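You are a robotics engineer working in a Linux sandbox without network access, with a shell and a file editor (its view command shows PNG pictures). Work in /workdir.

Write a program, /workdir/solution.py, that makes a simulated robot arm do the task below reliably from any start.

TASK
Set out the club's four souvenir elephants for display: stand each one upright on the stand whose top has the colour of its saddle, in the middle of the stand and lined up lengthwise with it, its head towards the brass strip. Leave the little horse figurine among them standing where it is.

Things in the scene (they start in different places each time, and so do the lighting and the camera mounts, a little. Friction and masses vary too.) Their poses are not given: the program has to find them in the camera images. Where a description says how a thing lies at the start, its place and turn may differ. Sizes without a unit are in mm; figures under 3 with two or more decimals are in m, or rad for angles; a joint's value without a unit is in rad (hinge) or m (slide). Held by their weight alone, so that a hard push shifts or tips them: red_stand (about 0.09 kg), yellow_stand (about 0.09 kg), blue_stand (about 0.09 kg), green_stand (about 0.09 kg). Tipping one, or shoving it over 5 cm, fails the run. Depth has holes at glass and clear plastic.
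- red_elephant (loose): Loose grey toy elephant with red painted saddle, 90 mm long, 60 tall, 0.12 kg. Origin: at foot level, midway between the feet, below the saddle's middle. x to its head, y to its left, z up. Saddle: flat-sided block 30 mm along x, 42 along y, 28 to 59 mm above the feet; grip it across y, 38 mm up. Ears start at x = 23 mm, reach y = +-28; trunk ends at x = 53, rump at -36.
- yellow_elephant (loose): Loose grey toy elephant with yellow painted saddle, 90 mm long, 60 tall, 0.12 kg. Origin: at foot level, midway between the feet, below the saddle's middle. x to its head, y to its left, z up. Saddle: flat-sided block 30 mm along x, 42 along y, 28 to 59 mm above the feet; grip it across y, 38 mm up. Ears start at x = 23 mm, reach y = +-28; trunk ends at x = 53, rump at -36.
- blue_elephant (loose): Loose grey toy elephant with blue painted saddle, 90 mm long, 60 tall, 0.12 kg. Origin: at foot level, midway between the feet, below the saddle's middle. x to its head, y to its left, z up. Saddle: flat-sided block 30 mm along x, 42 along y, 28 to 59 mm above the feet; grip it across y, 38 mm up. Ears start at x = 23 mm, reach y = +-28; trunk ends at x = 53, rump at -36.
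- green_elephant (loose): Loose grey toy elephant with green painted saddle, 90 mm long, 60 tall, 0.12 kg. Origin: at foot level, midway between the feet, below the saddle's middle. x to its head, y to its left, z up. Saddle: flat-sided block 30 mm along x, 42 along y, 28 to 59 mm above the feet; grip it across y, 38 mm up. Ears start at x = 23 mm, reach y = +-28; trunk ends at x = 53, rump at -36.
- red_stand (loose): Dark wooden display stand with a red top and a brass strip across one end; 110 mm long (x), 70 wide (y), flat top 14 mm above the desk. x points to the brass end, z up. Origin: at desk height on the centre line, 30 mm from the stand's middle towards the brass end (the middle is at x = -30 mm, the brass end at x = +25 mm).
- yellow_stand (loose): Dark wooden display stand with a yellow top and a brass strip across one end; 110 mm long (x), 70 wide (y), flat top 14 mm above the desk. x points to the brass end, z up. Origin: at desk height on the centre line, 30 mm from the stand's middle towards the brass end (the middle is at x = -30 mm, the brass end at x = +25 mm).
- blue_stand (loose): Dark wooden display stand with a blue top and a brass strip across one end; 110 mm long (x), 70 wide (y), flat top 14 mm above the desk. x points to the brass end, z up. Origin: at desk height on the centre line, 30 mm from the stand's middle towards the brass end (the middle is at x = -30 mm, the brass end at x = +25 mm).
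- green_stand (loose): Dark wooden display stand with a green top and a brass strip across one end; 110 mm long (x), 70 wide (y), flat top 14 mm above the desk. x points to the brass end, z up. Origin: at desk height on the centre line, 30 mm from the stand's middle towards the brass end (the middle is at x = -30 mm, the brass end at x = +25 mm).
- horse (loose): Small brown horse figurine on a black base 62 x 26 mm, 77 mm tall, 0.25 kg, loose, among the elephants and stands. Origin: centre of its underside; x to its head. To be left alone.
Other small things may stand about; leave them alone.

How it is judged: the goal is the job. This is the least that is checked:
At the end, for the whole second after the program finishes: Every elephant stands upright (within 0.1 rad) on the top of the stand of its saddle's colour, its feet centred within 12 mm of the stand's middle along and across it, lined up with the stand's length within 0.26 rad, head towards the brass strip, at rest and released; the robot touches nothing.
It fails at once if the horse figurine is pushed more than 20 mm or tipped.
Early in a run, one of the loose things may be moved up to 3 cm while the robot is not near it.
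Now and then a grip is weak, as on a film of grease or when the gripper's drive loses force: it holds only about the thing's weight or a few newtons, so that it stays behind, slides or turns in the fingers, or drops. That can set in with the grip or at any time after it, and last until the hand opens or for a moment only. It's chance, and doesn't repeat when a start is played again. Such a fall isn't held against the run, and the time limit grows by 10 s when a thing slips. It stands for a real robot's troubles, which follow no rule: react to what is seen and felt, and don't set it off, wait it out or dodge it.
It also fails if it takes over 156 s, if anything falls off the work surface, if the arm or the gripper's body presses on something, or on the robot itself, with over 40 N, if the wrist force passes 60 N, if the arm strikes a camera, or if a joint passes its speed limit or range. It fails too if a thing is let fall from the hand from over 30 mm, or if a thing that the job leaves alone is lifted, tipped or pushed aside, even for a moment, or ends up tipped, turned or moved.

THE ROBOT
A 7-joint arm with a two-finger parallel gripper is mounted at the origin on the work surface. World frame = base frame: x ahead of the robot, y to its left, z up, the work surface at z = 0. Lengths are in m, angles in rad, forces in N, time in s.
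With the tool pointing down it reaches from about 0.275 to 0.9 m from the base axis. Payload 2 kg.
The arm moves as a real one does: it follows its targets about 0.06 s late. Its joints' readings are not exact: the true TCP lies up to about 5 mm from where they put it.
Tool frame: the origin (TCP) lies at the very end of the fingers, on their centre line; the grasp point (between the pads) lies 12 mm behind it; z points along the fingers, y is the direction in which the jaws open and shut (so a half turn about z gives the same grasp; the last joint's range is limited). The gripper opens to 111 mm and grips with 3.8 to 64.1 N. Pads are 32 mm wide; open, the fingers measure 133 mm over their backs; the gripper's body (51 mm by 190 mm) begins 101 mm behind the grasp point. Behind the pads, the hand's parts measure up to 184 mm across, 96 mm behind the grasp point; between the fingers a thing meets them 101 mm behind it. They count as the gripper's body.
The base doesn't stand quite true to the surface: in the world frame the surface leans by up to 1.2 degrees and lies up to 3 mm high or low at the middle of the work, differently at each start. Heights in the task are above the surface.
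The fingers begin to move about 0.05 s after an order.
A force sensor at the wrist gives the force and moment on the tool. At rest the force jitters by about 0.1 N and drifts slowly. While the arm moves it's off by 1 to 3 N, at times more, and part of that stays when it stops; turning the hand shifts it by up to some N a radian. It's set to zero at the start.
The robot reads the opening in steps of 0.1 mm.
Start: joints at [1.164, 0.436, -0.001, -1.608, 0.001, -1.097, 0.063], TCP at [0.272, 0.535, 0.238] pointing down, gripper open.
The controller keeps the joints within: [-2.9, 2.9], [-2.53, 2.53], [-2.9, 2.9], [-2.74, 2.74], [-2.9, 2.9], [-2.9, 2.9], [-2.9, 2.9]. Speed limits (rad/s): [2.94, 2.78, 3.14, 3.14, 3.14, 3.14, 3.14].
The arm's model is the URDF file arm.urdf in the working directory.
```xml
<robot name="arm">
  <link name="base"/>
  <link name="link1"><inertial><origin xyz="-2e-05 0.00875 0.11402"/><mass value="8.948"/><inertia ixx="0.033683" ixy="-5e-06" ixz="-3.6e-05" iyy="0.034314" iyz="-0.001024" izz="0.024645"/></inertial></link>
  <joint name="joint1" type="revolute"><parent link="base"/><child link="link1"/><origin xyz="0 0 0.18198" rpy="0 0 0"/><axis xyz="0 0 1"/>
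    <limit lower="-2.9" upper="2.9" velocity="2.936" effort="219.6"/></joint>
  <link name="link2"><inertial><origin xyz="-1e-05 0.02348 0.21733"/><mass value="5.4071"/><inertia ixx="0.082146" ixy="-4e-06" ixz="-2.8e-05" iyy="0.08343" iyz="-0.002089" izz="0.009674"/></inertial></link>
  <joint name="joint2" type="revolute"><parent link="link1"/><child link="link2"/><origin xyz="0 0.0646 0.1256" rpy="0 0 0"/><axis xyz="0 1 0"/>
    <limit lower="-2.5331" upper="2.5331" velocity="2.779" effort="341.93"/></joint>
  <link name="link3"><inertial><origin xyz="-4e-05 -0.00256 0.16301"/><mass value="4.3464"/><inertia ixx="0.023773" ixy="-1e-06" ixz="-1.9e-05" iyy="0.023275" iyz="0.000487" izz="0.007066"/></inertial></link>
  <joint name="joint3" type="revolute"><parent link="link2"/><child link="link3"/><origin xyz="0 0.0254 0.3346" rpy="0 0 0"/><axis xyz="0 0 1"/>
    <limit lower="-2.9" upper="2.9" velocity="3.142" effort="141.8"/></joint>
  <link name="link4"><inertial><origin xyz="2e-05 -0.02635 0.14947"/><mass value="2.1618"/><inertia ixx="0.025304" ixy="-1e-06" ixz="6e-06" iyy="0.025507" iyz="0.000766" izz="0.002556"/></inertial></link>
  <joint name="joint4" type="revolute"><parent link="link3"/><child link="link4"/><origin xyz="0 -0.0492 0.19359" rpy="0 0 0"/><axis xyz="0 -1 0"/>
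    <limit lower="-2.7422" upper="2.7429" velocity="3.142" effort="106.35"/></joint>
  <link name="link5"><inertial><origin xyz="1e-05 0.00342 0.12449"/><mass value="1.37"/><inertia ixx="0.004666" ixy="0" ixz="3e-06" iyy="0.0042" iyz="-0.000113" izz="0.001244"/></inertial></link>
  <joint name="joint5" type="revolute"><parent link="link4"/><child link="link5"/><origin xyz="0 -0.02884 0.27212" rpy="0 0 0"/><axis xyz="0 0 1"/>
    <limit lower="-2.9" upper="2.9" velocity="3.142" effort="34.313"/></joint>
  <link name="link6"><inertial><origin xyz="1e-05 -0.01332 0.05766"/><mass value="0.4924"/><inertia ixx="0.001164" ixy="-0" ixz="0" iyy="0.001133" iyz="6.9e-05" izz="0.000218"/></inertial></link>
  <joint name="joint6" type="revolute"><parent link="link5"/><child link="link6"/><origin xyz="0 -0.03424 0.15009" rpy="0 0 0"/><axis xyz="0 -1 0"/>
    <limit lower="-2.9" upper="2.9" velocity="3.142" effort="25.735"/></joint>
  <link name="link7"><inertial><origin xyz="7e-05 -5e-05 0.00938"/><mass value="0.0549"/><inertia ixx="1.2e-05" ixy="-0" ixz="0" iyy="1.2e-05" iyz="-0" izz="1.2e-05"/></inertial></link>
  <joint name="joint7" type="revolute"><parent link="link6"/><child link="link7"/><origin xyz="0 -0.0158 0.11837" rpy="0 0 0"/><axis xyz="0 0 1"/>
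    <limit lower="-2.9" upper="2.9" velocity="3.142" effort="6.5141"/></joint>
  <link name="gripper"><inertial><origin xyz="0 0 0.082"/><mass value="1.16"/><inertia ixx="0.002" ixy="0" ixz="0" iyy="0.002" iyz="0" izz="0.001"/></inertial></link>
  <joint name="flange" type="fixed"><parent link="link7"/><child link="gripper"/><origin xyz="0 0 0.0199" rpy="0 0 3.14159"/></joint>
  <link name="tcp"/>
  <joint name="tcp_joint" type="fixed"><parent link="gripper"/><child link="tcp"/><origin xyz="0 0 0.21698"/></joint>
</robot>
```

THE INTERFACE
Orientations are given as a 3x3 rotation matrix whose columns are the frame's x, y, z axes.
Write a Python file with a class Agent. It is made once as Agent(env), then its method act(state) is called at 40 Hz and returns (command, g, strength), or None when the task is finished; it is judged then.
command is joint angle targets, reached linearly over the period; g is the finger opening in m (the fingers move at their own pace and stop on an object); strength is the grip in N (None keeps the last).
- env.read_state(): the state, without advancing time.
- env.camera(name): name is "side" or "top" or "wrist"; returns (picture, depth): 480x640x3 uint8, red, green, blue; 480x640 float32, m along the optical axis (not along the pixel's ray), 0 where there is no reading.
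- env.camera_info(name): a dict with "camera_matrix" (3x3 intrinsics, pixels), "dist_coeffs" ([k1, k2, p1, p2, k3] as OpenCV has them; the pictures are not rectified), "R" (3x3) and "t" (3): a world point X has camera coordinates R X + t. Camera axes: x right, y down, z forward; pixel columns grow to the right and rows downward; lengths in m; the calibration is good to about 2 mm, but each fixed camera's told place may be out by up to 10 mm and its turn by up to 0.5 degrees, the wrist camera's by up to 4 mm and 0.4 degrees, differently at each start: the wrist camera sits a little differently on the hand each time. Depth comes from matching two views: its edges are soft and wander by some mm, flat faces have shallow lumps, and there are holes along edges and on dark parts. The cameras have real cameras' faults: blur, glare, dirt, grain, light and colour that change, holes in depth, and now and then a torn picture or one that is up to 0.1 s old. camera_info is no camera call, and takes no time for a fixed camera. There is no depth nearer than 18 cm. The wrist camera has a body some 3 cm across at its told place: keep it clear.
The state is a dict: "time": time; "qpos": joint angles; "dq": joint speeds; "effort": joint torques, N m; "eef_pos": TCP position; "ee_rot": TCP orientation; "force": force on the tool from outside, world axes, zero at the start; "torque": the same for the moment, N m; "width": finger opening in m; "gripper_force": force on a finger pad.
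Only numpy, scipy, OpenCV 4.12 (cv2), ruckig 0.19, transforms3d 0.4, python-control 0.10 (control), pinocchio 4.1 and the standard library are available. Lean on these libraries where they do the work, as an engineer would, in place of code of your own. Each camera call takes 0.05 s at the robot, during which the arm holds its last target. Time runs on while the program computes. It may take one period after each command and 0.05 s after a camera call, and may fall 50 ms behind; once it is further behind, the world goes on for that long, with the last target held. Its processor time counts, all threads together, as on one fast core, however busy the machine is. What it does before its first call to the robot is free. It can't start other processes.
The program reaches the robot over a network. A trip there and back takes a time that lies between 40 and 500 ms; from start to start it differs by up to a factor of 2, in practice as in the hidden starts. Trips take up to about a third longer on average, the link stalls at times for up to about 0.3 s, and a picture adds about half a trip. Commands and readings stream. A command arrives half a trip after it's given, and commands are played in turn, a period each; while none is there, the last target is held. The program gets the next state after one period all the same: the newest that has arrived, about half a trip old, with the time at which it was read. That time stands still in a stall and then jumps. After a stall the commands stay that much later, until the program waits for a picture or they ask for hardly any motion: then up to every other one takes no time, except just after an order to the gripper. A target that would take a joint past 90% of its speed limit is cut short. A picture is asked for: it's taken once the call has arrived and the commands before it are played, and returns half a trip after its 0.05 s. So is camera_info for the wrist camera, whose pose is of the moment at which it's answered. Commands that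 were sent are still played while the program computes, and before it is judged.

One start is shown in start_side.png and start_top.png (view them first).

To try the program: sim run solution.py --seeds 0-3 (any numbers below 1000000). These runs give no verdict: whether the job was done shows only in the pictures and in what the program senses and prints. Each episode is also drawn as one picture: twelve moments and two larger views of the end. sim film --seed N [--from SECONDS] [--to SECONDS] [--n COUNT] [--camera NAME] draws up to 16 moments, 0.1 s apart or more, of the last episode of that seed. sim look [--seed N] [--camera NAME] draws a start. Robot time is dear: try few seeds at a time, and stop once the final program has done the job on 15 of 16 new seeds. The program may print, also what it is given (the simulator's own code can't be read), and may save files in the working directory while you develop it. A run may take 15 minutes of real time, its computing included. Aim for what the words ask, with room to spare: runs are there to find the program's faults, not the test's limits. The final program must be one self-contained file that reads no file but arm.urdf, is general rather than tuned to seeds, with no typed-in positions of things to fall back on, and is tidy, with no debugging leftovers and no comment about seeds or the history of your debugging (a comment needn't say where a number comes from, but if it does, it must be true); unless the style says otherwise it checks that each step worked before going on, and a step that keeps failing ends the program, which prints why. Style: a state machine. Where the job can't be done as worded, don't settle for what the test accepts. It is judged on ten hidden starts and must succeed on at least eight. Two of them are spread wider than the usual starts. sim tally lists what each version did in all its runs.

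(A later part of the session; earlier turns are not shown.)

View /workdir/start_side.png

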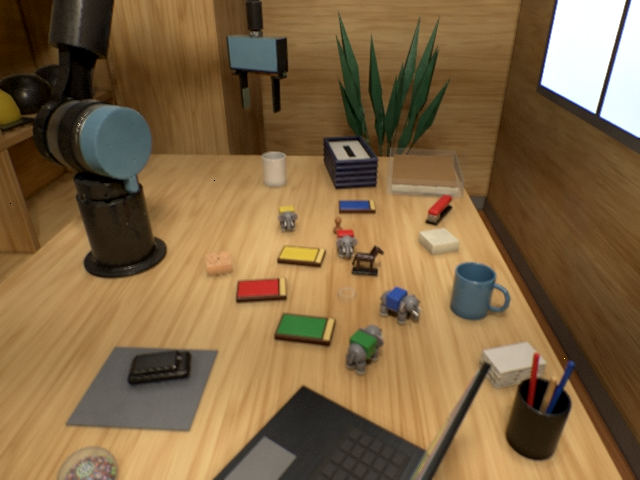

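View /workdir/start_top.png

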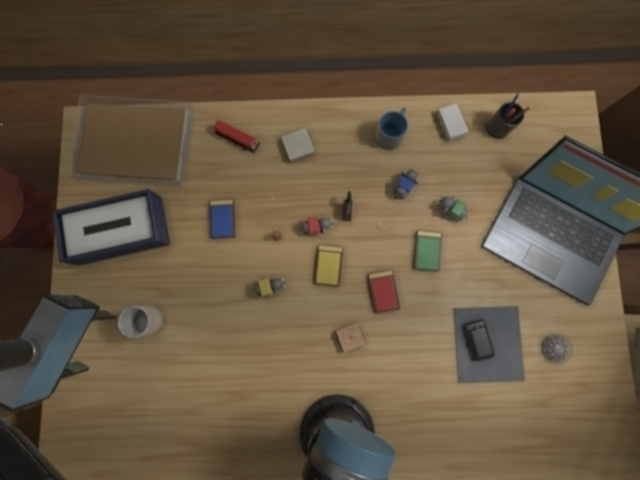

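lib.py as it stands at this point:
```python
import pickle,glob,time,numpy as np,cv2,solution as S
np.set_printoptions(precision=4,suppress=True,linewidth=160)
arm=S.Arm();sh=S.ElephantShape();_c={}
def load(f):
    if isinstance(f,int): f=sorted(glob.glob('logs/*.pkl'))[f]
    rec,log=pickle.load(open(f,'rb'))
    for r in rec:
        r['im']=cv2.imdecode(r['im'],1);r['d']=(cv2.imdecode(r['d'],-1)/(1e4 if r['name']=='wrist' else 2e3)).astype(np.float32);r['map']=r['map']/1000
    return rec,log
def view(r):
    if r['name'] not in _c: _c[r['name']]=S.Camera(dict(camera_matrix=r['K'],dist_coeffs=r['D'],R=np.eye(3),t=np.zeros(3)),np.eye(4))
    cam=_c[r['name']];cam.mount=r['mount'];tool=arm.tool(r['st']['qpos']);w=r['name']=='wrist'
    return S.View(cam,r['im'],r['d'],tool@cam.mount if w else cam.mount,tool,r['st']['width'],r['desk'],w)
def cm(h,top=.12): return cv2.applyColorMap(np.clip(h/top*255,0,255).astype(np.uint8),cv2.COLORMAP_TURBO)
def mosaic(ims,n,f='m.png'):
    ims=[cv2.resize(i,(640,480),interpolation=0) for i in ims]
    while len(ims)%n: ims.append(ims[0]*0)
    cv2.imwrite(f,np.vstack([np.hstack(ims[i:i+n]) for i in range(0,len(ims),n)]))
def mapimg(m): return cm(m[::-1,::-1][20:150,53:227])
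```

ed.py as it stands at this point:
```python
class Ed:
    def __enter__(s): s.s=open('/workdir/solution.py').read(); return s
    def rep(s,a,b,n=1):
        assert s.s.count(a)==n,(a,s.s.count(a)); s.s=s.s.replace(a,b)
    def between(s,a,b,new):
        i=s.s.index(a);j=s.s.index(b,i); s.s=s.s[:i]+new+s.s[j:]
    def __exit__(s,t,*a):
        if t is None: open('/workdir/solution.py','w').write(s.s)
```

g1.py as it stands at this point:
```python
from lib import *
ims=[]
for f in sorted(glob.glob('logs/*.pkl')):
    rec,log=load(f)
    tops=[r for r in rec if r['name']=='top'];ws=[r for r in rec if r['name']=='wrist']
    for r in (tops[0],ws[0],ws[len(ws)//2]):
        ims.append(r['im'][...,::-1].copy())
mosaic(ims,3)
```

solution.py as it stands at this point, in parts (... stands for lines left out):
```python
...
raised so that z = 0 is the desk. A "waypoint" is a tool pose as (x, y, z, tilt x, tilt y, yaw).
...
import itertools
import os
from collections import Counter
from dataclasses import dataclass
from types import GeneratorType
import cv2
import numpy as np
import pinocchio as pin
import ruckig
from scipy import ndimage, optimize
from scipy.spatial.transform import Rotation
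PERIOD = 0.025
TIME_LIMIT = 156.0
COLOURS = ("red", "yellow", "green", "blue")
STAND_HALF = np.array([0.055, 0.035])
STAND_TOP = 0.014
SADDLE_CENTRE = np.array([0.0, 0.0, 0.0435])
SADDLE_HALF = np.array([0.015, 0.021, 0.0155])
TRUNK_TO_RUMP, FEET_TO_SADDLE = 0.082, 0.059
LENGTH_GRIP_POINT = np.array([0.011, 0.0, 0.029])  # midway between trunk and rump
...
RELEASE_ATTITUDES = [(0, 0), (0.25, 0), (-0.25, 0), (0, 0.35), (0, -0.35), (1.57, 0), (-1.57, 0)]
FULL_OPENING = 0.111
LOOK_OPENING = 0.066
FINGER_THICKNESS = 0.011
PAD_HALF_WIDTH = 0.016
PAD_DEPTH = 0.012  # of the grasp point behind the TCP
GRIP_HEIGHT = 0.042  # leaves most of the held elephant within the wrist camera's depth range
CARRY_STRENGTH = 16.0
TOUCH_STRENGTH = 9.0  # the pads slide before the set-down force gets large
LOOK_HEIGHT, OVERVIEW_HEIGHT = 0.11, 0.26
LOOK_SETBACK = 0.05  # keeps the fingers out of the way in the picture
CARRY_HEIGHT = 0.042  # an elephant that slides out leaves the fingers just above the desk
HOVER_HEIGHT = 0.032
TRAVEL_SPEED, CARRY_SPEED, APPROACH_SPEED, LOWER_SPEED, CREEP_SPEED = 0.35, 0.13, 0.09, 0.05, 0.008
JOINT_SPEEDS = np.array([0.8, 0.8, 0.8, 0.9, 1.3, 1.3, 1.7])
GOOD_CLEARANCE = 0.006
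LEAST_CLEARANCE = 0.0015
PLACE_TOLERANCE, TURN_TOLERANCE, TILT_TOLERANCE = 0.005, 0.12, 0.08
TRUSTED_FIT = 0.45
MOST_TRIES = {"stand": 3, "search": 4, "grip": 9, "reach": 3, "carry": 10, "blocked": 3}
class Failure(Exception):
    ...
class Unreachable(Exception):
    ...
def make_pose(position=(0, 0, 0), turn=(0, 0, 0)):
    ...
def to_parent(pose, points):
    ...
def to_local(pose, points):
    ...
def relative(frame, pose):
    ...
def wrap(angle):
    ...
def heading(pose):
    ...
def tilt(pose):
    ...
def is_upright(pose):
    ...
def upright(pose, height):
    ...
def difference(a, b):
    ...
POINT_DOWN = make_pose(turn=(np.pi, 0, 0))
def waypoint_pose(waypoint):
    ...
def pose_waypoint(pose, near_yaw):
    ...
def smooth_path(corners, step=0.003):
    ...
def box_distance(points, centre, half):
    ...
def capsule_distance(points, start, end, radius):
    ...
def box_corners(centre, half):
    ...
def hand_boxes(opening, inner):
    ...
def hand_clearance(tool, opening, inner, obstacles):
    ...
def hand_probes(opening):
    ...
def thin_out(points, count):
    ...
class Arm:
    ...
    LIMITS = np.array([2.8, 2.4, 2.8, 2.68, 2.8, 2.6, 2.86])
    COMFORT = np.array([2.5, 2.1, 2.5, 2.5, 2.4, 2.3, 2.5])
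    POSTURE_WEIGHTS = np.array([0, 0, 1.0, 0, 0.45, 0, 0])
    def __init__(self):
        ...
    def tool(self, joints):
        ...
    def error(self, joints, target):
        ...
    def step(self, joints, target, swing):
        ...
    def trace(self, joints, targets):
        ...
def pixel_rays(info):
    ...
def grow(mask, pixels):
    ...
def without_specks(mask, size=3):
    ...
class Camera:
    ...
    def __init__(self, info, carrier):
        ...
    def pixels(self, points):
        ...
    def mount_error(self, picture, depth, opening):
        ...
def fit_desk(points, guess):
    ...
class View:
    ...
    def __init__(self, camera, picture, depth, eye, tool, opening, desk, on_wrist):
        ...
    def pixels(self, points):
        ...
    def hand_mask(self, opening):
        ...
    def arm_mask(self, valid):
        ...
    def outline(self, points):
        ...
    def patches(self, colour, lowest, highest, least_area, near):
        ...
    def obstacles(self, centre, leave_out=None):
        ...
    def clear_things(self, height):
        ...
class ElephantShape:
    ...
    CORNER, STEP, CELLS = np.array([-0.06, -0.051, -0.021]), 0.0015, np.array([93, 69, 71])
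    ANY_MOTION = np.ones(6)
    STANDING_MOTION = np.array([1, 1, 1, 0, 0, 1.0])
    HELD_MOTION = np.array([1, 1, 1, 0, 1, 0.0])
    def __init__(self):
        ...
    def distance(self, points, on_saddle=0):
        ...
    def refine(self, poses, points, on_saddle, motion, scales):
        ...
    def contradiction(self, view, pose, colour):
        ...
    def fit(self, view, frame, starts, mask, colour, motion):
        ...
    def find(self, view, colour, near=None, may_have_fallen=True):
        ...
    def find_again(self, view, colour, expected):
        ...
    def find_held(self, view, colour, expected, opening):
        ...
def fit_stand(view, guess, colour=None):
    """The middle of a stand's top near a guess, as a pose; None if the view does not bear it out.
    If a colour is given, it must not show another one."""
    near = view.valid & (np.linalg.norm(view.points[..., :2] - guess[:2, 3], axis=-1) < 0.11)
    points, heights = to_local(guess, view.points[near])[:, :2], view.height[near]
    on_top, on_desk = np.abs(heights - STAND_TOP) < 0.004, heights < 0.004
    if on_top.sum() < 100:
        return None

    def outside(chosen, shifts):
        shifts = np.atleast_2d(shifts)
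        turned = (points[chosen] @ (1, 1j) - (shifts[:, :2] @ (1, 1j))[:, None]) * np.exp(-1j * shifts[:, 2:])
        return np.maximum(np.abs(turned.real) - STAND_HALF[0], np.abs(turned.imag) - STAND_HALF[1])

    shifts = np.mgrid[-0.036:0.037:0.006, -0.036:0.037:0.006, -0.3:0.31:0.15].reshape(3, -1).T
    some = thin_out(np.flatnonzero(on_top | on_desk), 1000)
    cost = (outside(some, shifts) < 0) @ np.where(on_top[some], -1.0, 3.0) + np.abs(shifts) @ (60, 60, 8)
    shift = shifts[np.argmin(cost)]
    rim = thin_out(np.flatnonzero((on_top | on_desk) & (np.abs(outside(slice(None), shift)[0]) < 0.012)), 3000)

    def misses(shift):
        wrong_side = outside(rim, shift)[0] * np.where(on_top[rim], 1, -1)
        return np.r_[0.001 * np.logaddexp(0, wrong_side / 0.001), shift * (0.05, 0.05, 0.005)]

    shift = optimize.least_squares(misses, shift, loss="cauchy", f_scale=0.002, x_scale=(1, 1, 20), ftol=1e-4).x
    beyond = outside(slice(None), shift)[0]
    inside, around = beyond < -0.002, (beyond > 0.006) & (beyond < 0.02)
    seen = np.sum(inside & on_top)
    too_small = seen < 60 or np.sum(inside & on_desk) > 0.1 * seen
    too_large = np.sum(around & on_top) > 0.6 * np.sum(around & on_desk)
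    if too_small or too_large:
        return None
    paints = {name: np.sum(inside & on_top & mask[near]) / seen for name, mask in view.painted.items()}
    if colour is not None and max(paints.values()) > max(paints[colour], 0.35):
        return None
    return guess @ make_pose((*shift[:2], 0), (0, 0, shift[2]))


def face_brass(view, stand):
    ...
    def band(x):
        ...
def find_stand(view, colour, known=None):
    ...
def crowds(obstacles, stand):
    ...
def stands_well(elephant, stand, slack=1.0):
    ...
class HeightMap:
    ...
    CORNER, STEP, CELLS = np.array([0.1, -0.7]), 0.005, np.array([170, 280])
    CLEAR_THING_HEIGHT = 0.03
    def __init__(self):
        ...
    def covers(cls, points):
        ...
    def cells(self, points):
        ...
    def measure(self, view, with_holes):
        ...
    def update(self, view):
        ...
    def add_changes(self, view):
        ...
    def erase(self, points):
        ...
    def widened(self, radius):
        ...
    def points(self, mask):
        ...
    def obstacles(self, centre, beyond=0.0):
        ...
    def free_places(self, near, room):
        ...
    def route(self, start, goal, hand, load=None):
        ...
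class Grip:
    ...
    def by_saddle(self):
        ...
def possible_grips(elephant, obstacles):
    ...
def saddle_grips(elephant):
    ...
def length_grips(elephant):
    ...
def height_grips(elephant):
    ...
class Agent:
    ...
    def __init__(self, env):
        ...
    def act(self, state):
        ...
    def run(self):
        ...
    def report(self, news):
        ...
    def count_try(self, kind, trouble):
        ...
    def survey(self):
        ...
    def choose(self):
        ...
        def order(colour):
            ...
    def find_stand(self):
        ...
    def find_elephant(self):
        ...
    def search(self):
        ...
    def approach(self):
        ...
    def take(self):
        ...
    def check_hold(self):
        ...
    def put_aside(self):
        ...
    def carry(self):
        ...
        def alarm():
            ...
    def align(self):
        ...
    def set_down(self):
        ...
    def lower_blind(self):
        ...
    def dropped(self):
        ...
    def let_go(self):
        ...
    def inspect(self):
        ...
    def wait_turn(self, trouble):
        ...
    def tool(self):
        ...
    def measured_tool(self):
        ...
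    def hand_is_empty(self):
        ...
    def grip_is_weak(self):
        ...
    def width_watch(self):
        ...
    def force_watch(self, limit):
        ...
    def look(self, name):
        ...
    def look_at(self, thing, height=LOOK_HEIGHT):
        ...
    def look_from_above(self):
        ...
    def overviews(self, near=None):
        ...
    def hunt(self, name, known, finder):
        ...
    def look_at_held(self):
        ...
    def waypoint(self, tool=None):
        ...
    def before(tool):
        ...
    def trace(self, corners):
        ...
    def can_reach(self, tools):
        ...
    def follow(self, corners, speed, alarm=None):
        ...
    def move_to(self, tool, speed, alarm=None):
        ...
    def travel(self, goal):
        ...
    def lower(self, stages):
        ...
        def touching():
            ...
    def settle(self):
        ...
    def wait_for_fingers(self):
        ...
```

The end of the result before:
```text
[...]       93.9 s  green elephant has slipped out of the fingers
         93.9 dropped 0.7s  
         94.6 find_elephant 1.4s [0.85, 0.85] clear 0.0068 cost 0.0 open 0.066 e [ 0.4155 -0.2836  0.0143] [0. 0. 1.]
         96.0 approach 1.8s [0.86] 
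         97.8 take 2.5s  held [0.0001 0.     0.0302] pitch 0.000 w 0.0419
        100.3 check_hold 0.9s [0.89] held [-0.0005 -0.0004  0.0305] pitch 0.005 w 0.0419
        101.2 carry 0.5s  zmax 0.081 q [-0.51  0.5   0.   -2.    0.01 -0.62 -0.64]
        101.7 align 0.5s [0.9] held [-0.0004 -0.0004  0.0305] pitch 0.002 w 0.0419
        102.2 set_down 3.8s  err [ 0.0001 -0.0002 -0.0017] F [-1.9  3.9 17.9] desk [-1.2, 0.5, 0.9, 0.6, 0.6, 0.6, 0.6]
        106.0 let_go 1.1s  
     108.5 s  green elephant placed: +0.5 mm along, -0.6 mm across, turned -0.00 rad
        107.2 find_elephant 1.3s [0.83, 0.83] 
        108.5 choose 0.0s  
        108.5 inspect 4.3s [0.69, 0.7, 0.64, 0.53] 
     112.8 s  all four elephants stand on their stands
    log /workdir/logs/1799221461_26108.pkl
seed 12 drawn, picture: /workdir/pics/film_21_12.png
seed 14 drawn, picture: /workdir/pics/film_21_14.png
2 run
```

```bash
cd /workdir && cat > g6.py <<'E'
from lib import *
rec,log=load('logs/1799221443_26109.pkl');ims=[]
for i,r in enumerate(rec):
    if r['colour']=='green' and r['name']=='wrist':
        v=view(r);k=r['stands']['green'];s=S.fit_stand(v,k,'green');s0=S.fit_stand(v,k)
        print(i,r['now'],k[:2,3],round(S.heading(k),3),None if s is None else (s[:2,3],round(S.heading(s),3)),s0 is None)
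        if r['now'] in('find_stand','find_elephant'):
            im=r['im'][...,::-1].copy()
            if s is not None:
                row,col=v.pixels(S.to_parent(s,np.array([(.055,.035,0),(.055,-.035,0),(-.055,-.035,0),(-.055,.035,0)])))
                cv2.polylines(im,[np.c_[col,row].astype(np.int32)],True,(255,255,255),1)
            ims.append(im)
mosaic(ims,2)
E
python g6.py
```

View /workdir/m.png

```text
1 find_stand [0.6842 0.0681] 0.035 (array([0.6842, 0.0681]), np.float64(0.035)) False
2 find_elephant [0.6842 0.0681] 0.035 None True
3 approach [0.6842 0.0681] 0.035 None True
5 check_hold [0.6842 0.0681] 0.035 None True
7 check_hold [0.6842 0.0681] 0.035 (array([0.6878, 0.0644]), np.float64(0.075)) False
8 align [0.6842 0.0681] 0.035 (array([0.6842, 0.0681]), np.float64(0.035)) False
9 find_elephant [0.6842 0.0681] 0.035 (array([0.6842, 0.0681]), np.float64(0.035)) False
10 approach [0.6842 0.0681] 0.035 (array([0.6842, 0.0681]), np.float64(0.035)) False
12 check_hold [0.6842 0.0681] 0.035 (array([0.6842, 0.0681]), np.float64(0.035)) False
13 align [0.6842 0.0681] 0.035 (array([0.6842, 0.0681]), np.float64(0.035)) False
14 find_elephant [0.6842 0.0681] 0.035 (array([0.6842, 0.0681]), np.float64(0.035)) False
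```

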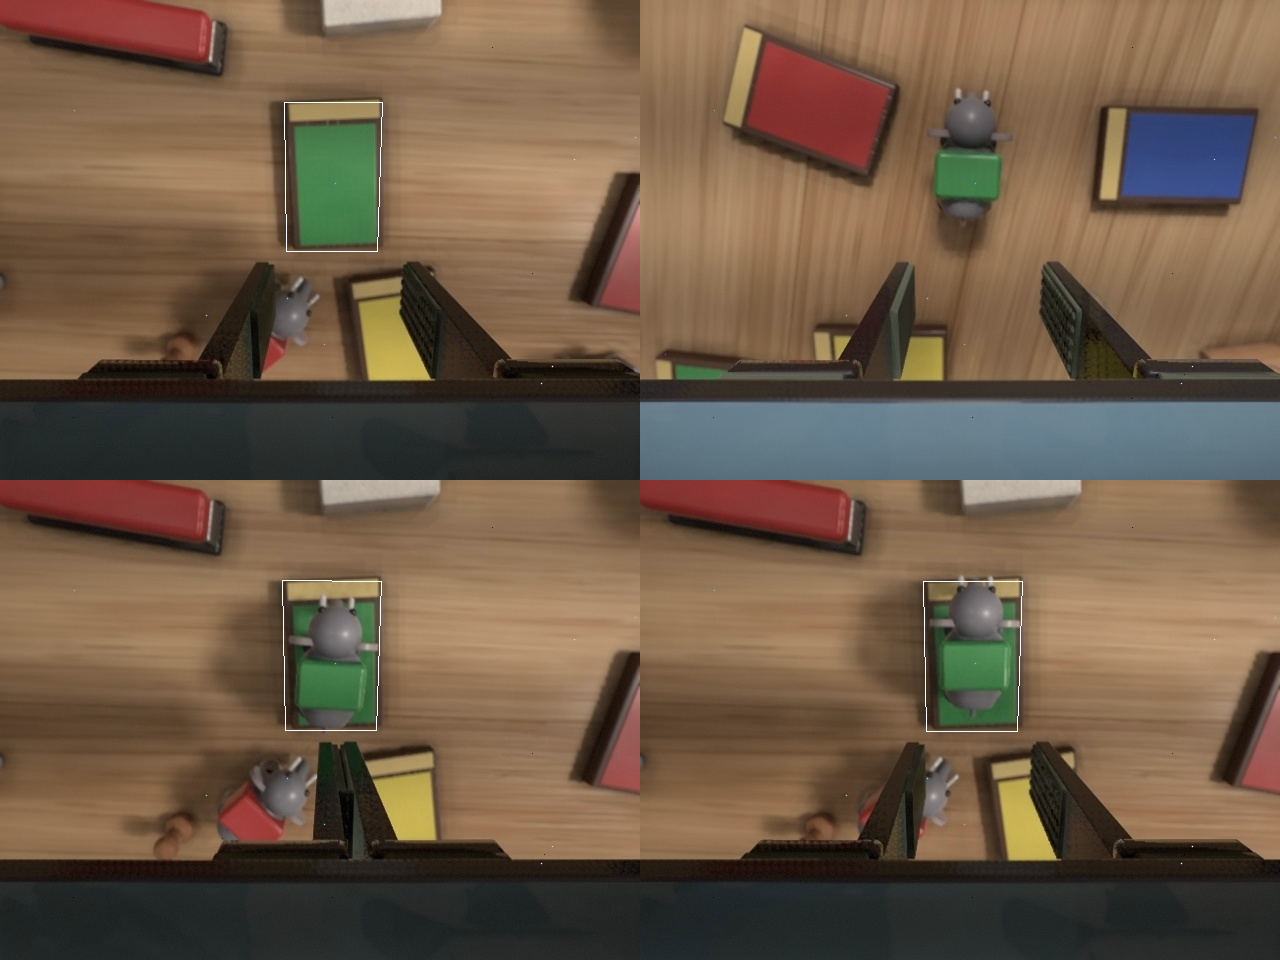

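```bash
cd /workdir && python - <<'E'
from ed import Ed
with Ed() as e:
    e.between('''    def misses(shift):''','''    beyond = outside(''','''    def misses(change):
        wrong_side = outside(rim, shift + change)[0] * np.where(on_top[rim], 1, -1)
        return np.r_[0.001 * np.logaddexp(0, wrong_side / 0.001), (shift + change) * (0.05, 0.05, 0.005)]

    shift = shift + optimize.least_squares(misses, np.zeros(3), loss="cauchy", f_scale=0.002,
                                           x_scale=(0.003, 0.003, 0.06), ftol=1e-4).x
''')
E
python g6.py; cat > g7.py <<'E'
from lib import *
for f in sorted(glob.glob('logs/*.pkl'))+sorted(glob.glob('oldlogs/*.pkl')):
    rec,log=load(f);print(f);ref={};out={}
    for i,r in enumerate(rec):
        c=r['colour']
        if r['name']=='top' and r['now']=='inspect':
            v=view(r)
            for c in S.COLOURS:
                e=sh.find(v,c,r['stands'][c],may_have_fallen=False);s=S.fit_stand(v,r['stands'][c])
                if e is not None and s is not None:
                    o=S.relative(s,e);out[c].append(f'TOP {o[0,3]*1e3:+.1f} {o[1,3]*1e3:+.1f} {o[2,3]*1e3:+.1f} {S.heading(o):+.2f}')
            break
        if r['name']!='wrist' or r['now'] not in('find_stand','align','find_elephant'): continue
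        if r['now']=='find_elephant' and S.difference(r['eleph'][c],r['stands'][c])[0]>.05: continue
        if r['now']=='align' and S.difference(r['target'],r['stands'][c])[0]>.01: continue
        v=view(r);t=time.time();s=S.fit_stand(v,r['stands'][c],c if r['now']!='align' else None);t=time.time()-t
        if s is None: out.setdefault(c,[]).append(r['now']+' None');continue
        if r['now']=='find_stand': ref[c]=s;o=S.relative(s,r['stands'][c])
        else: o=S.relative(ref[c],s)
        out.setdefault(c,[]).append(f"{r['now'][-5:]} {o[0,3]*1e3:+.1f} {o[1,3]*1e3:+.1f} {S.heading(o):+.2f}")
    for c in out: print('  ',c,' | '.join(out[c]))
E
python g7.py
```

View /workdir/m.png

```text
1 find_stand [0.6842 0.0681] 0.035 (array([0.6867, 0.0656]), np.float64(0.084)) False
2 find_elephant [0.6842 0.0681] 0.035 None True
3 approach [0.6842 0.0681] 0.035 None True
5 check_hold [0.6842 0.0681] 0.035 None True
7 check_hold [0.6842 0.0681] 0.035 (array([0.6878, 0.0644]), np.float64(0.075)) False
8 align [0.6842 0.0681] 0.035 None False
9 find_elephant [0.6842 0.0681] 0.035 (array([0.6864, 0.0659]), np.float64(0.077)) False
10 approach [0.6842 0.0681] 0.035 (array([0.686, 0.066]), np.float64(0.082)) False
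12 check_hold [0.6842 0.0681] 0.035 (array([0.6862, 0.0654]), np.float64(0.083)) False
13 align [0.6842 0.0681] 0.035 (array([0.6862, 0.0657]), np.float64(0.082)) False
14 find_elephant [0.6842 0.0681] 0.035 (array([0.6866, 0.0659]), np.float64(0.081)) False
logs/1799221443_26109.pkl
   green stand -2.3 +2.6 -0.05 | align -0.5 +0.5 -0.01 | align -0.5 +0.1 -0.00 | phant -0.1 +0.3 -0.00 | TOP -6.1 +4.9 -1.3 -0.10
   red stand -7.4 +3.9 -0.03 | align -0.4 +0.5 -0.01 | phant +0.7 +0.3 -0.00 | TOP +1.6 -2.0 -0.7 +0.01
   yellow stand -26.1 -1.1 -0.02 | align -0.4 +0.2 +0.00 | phant +0.9 -0.1 +0.01 | TOP +0.9 +2.4 -1.2 +0.01
   blue stand -5.2 +8.9 +0.01 | align -0.4 +0.8 -0.00 | phant +0.5 +0.5 +0.01 | TOP -0.2 +0.2 -1.0 +0.01
logs/1799221461_26108.pkl
   yellow stand -0.8 +7.3 +0.02 | align +0.1 +0.5 -0.02 | phant +0.2 +0.2 -0.01 | TOP +1.1 -2.3 +1.5 -0.10
   red stand -4.2 +4.8 -0.03 | align -0.2 +0.4 -0.01 | phant +0.4 +0.1 +0.00 | TOP -0.2 -0.3 -0.7 -0.02
   blue stand -4.4 +7.8 -0.01 | align +0.1 +1.3 -0.02 | phant +0.4 +0.0 -0.01 | TOP +0.3 -1.3 -1.5 +0.02
   green stand -3.0 +5.2 +0.04 | align -0.1 +1.0 -0.02 | align -0.1 +0.9 -0.01 | phant +0.2 +0.2 -0.01 | TOP +1.3 +0.1 -0.8 +0.16
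oldlogs/1799219131_32690.pkl
   green stand +2.0 +1.5 -0.01 | align -0.5 +0.4 -0.00 | phant +0.4 +0.1 -0.00
   red stand +6.0 +0.8 -0.03 | align -0.5 +0.2 -0.00 | phant +0.7 -0.1 +0.00
   blue stand +8.9 -0.6 -0.04 | align -0.5 -0.2 +0.00 | phant +0.3 -0.4 -0.00
   yellow stand +1.0 +2.9 -0.02 | align -0.3 +0.9 -0.00 | phant +0.6 +0.3 +0.00
oldlogs/1799219555_3274.pkl
   red stand +8.2 +3.5 +0.08 | align +0.0 -0.0 +0.00 | phant +0.1 -0.2 +0.00 | TOP -2.2 -3.9 -2.7 +0.01
   blue stand +5.4 +2.9 -0.03 | align -0.0 +0.0 -0.00 | align -0.0 -0.1 +0.00 | align -0.3 +0.3 -0.00 | phant +0.5 -0.1 +0.01 | TOP -4.3 +0.7 -2.1 -0.00
   yellow stand +6.5 +5.5 +0.04 | align +0.2 +0.7 -0.00 | phant +0.2 +0.0 +0.01 | TOP -4.8 -0.1 -0.9 -0.06
   green stand -10.6 +26.6 -0.01 | align -0.1 +0.4 +0.00 | phant +0.3 +0.0 +0.00 | TOP -2.1 -3.2 -2.4 +0.06
oldlogs/1799219596_3272.pkl
   blue stand -15.9 +0.5 +0.03 | align -0.2 +0.8 -0.00 | phant +0.1 +0.3 +0.01
   yellow stand -0.1 +4.8 -0.04 | align +0.3 -0.0 +0.00 | phant +0.5 -0.1 -0.00
   red stand -14.0 -1.6 -0.01 | align -0.1 +0.4 -0.00 | phant +0.2 +0.0 +0.00
   green stand -11.0 -1.5 -0.01 | align +0.5 +0.2 -0.01 | phant -0.1 +0.1 -0.00 | align +0.2 +0.3 -0.01 | phant +0.5 -0.1 -0.00
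oldlogs/1799219602_3273.pkl
   green stand -2.2 +2.8 -0.05 | align +0.2 +0.2 -0.00 | phant +0.3 +0.5 -0.00
   red stand -7.5 +3.7 -0.02 | align -0.2 +0.3 -0.00 | phant +0.5 +0.1 +0.01
   yellow stand -26.2 -0.8 -0.02 | align -0.5 +0.3 +0.00 | phant +0.7 +0.4 +0.01
   blue stand -5.2 +8.8 +0.01 | align -0.5 +0.7 +0.00 | phant +0.5 +0.2 +0.01
oldlogs/1799220975_18584.pkl
   yellow stand -6.5 -0.7 -0.03 | align -0.4 +0.8 -0.01 | phant -0.3 +0.3 +0.00 | TOP -1.3 -1.4 -1.9 +0.05
   red stand -5.4 +2.9 +0.03 | align -0.4 +1.1 -0.01 | phant +0.4 +0.1 +0.01 | TOP -1.3 -0.5 -2.0 -0.03
   blue stand -6.2 -0.5 +0.02 | align -0.7 +0.7 -0.01 | phant +0.2 +0.2 -0.00 | TOP -1.2 -1.5 -0.7 -0.06
   green stand -5.0 -0.8 +0.04 | align -0.1 +0.5 -0.01 | phant -0.2 +0.0 +0.00 | TOP -0.0 -0.2 -1.9 +0.05
oldlogs/1799220976_18588.pkl
   yellow stand +3.7 +1.1 -0.00 | align +0.1 -0.0 +0.00 | phant +0.6 -0.1 -0.00 | TOP +0.3 -0.1 -0.8 +0.07
   red stand -20.9 +17.2 -0.03 | align -0.1 +0.2 +0.00 | phant +0.4 +0.4 -0.00 | TOP -2.7 +1.3 -3.2 -0.08
   green stand +3.1 +6.9 +0.06 | align -0.6 +0.8 +0.00 | phant +0.2 +0.1 +0.00 | TOP -3.5 +2.0 -1.2 +0.01
   blue stand +3.5 +6.2 -0.00 | align -0.4 +0.5 +0.01 | phant +0.4 -0.1 +0.00 | TOP -2.2 +2.1 -2.1 +0.01
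oldlogs/1799220994_18589.pkl
   yellow stand +12.3 +15.8 +0.02 | align +0.1 +0.0 -0.00 | phant +0.6 +0.0 +0.00 | TOP -2.5 +2.5 -0.6 +0.07
   red stand +3.2 -6.5 -0.06 | align +0.1 +0.2 -0.00 | phant +0.2 +0.1 +0.00 | TOP +0.2 -1.5 -1.0 +0.08
   green stand +1.0 -11.2 -0.01 | align +0.1 -0.4 -0.00 | phant -0.0 -0.1 +0.01 | TOP -1.1 +0.3 -1.6 +0.03
   blue stand +2.7 -10.2 -0.05 | align +0.1 -0.2 -0.01 | phant +0.3 -0.1 +0.00 | TOP +0.0 -1.1 +0.4 -0.02
```

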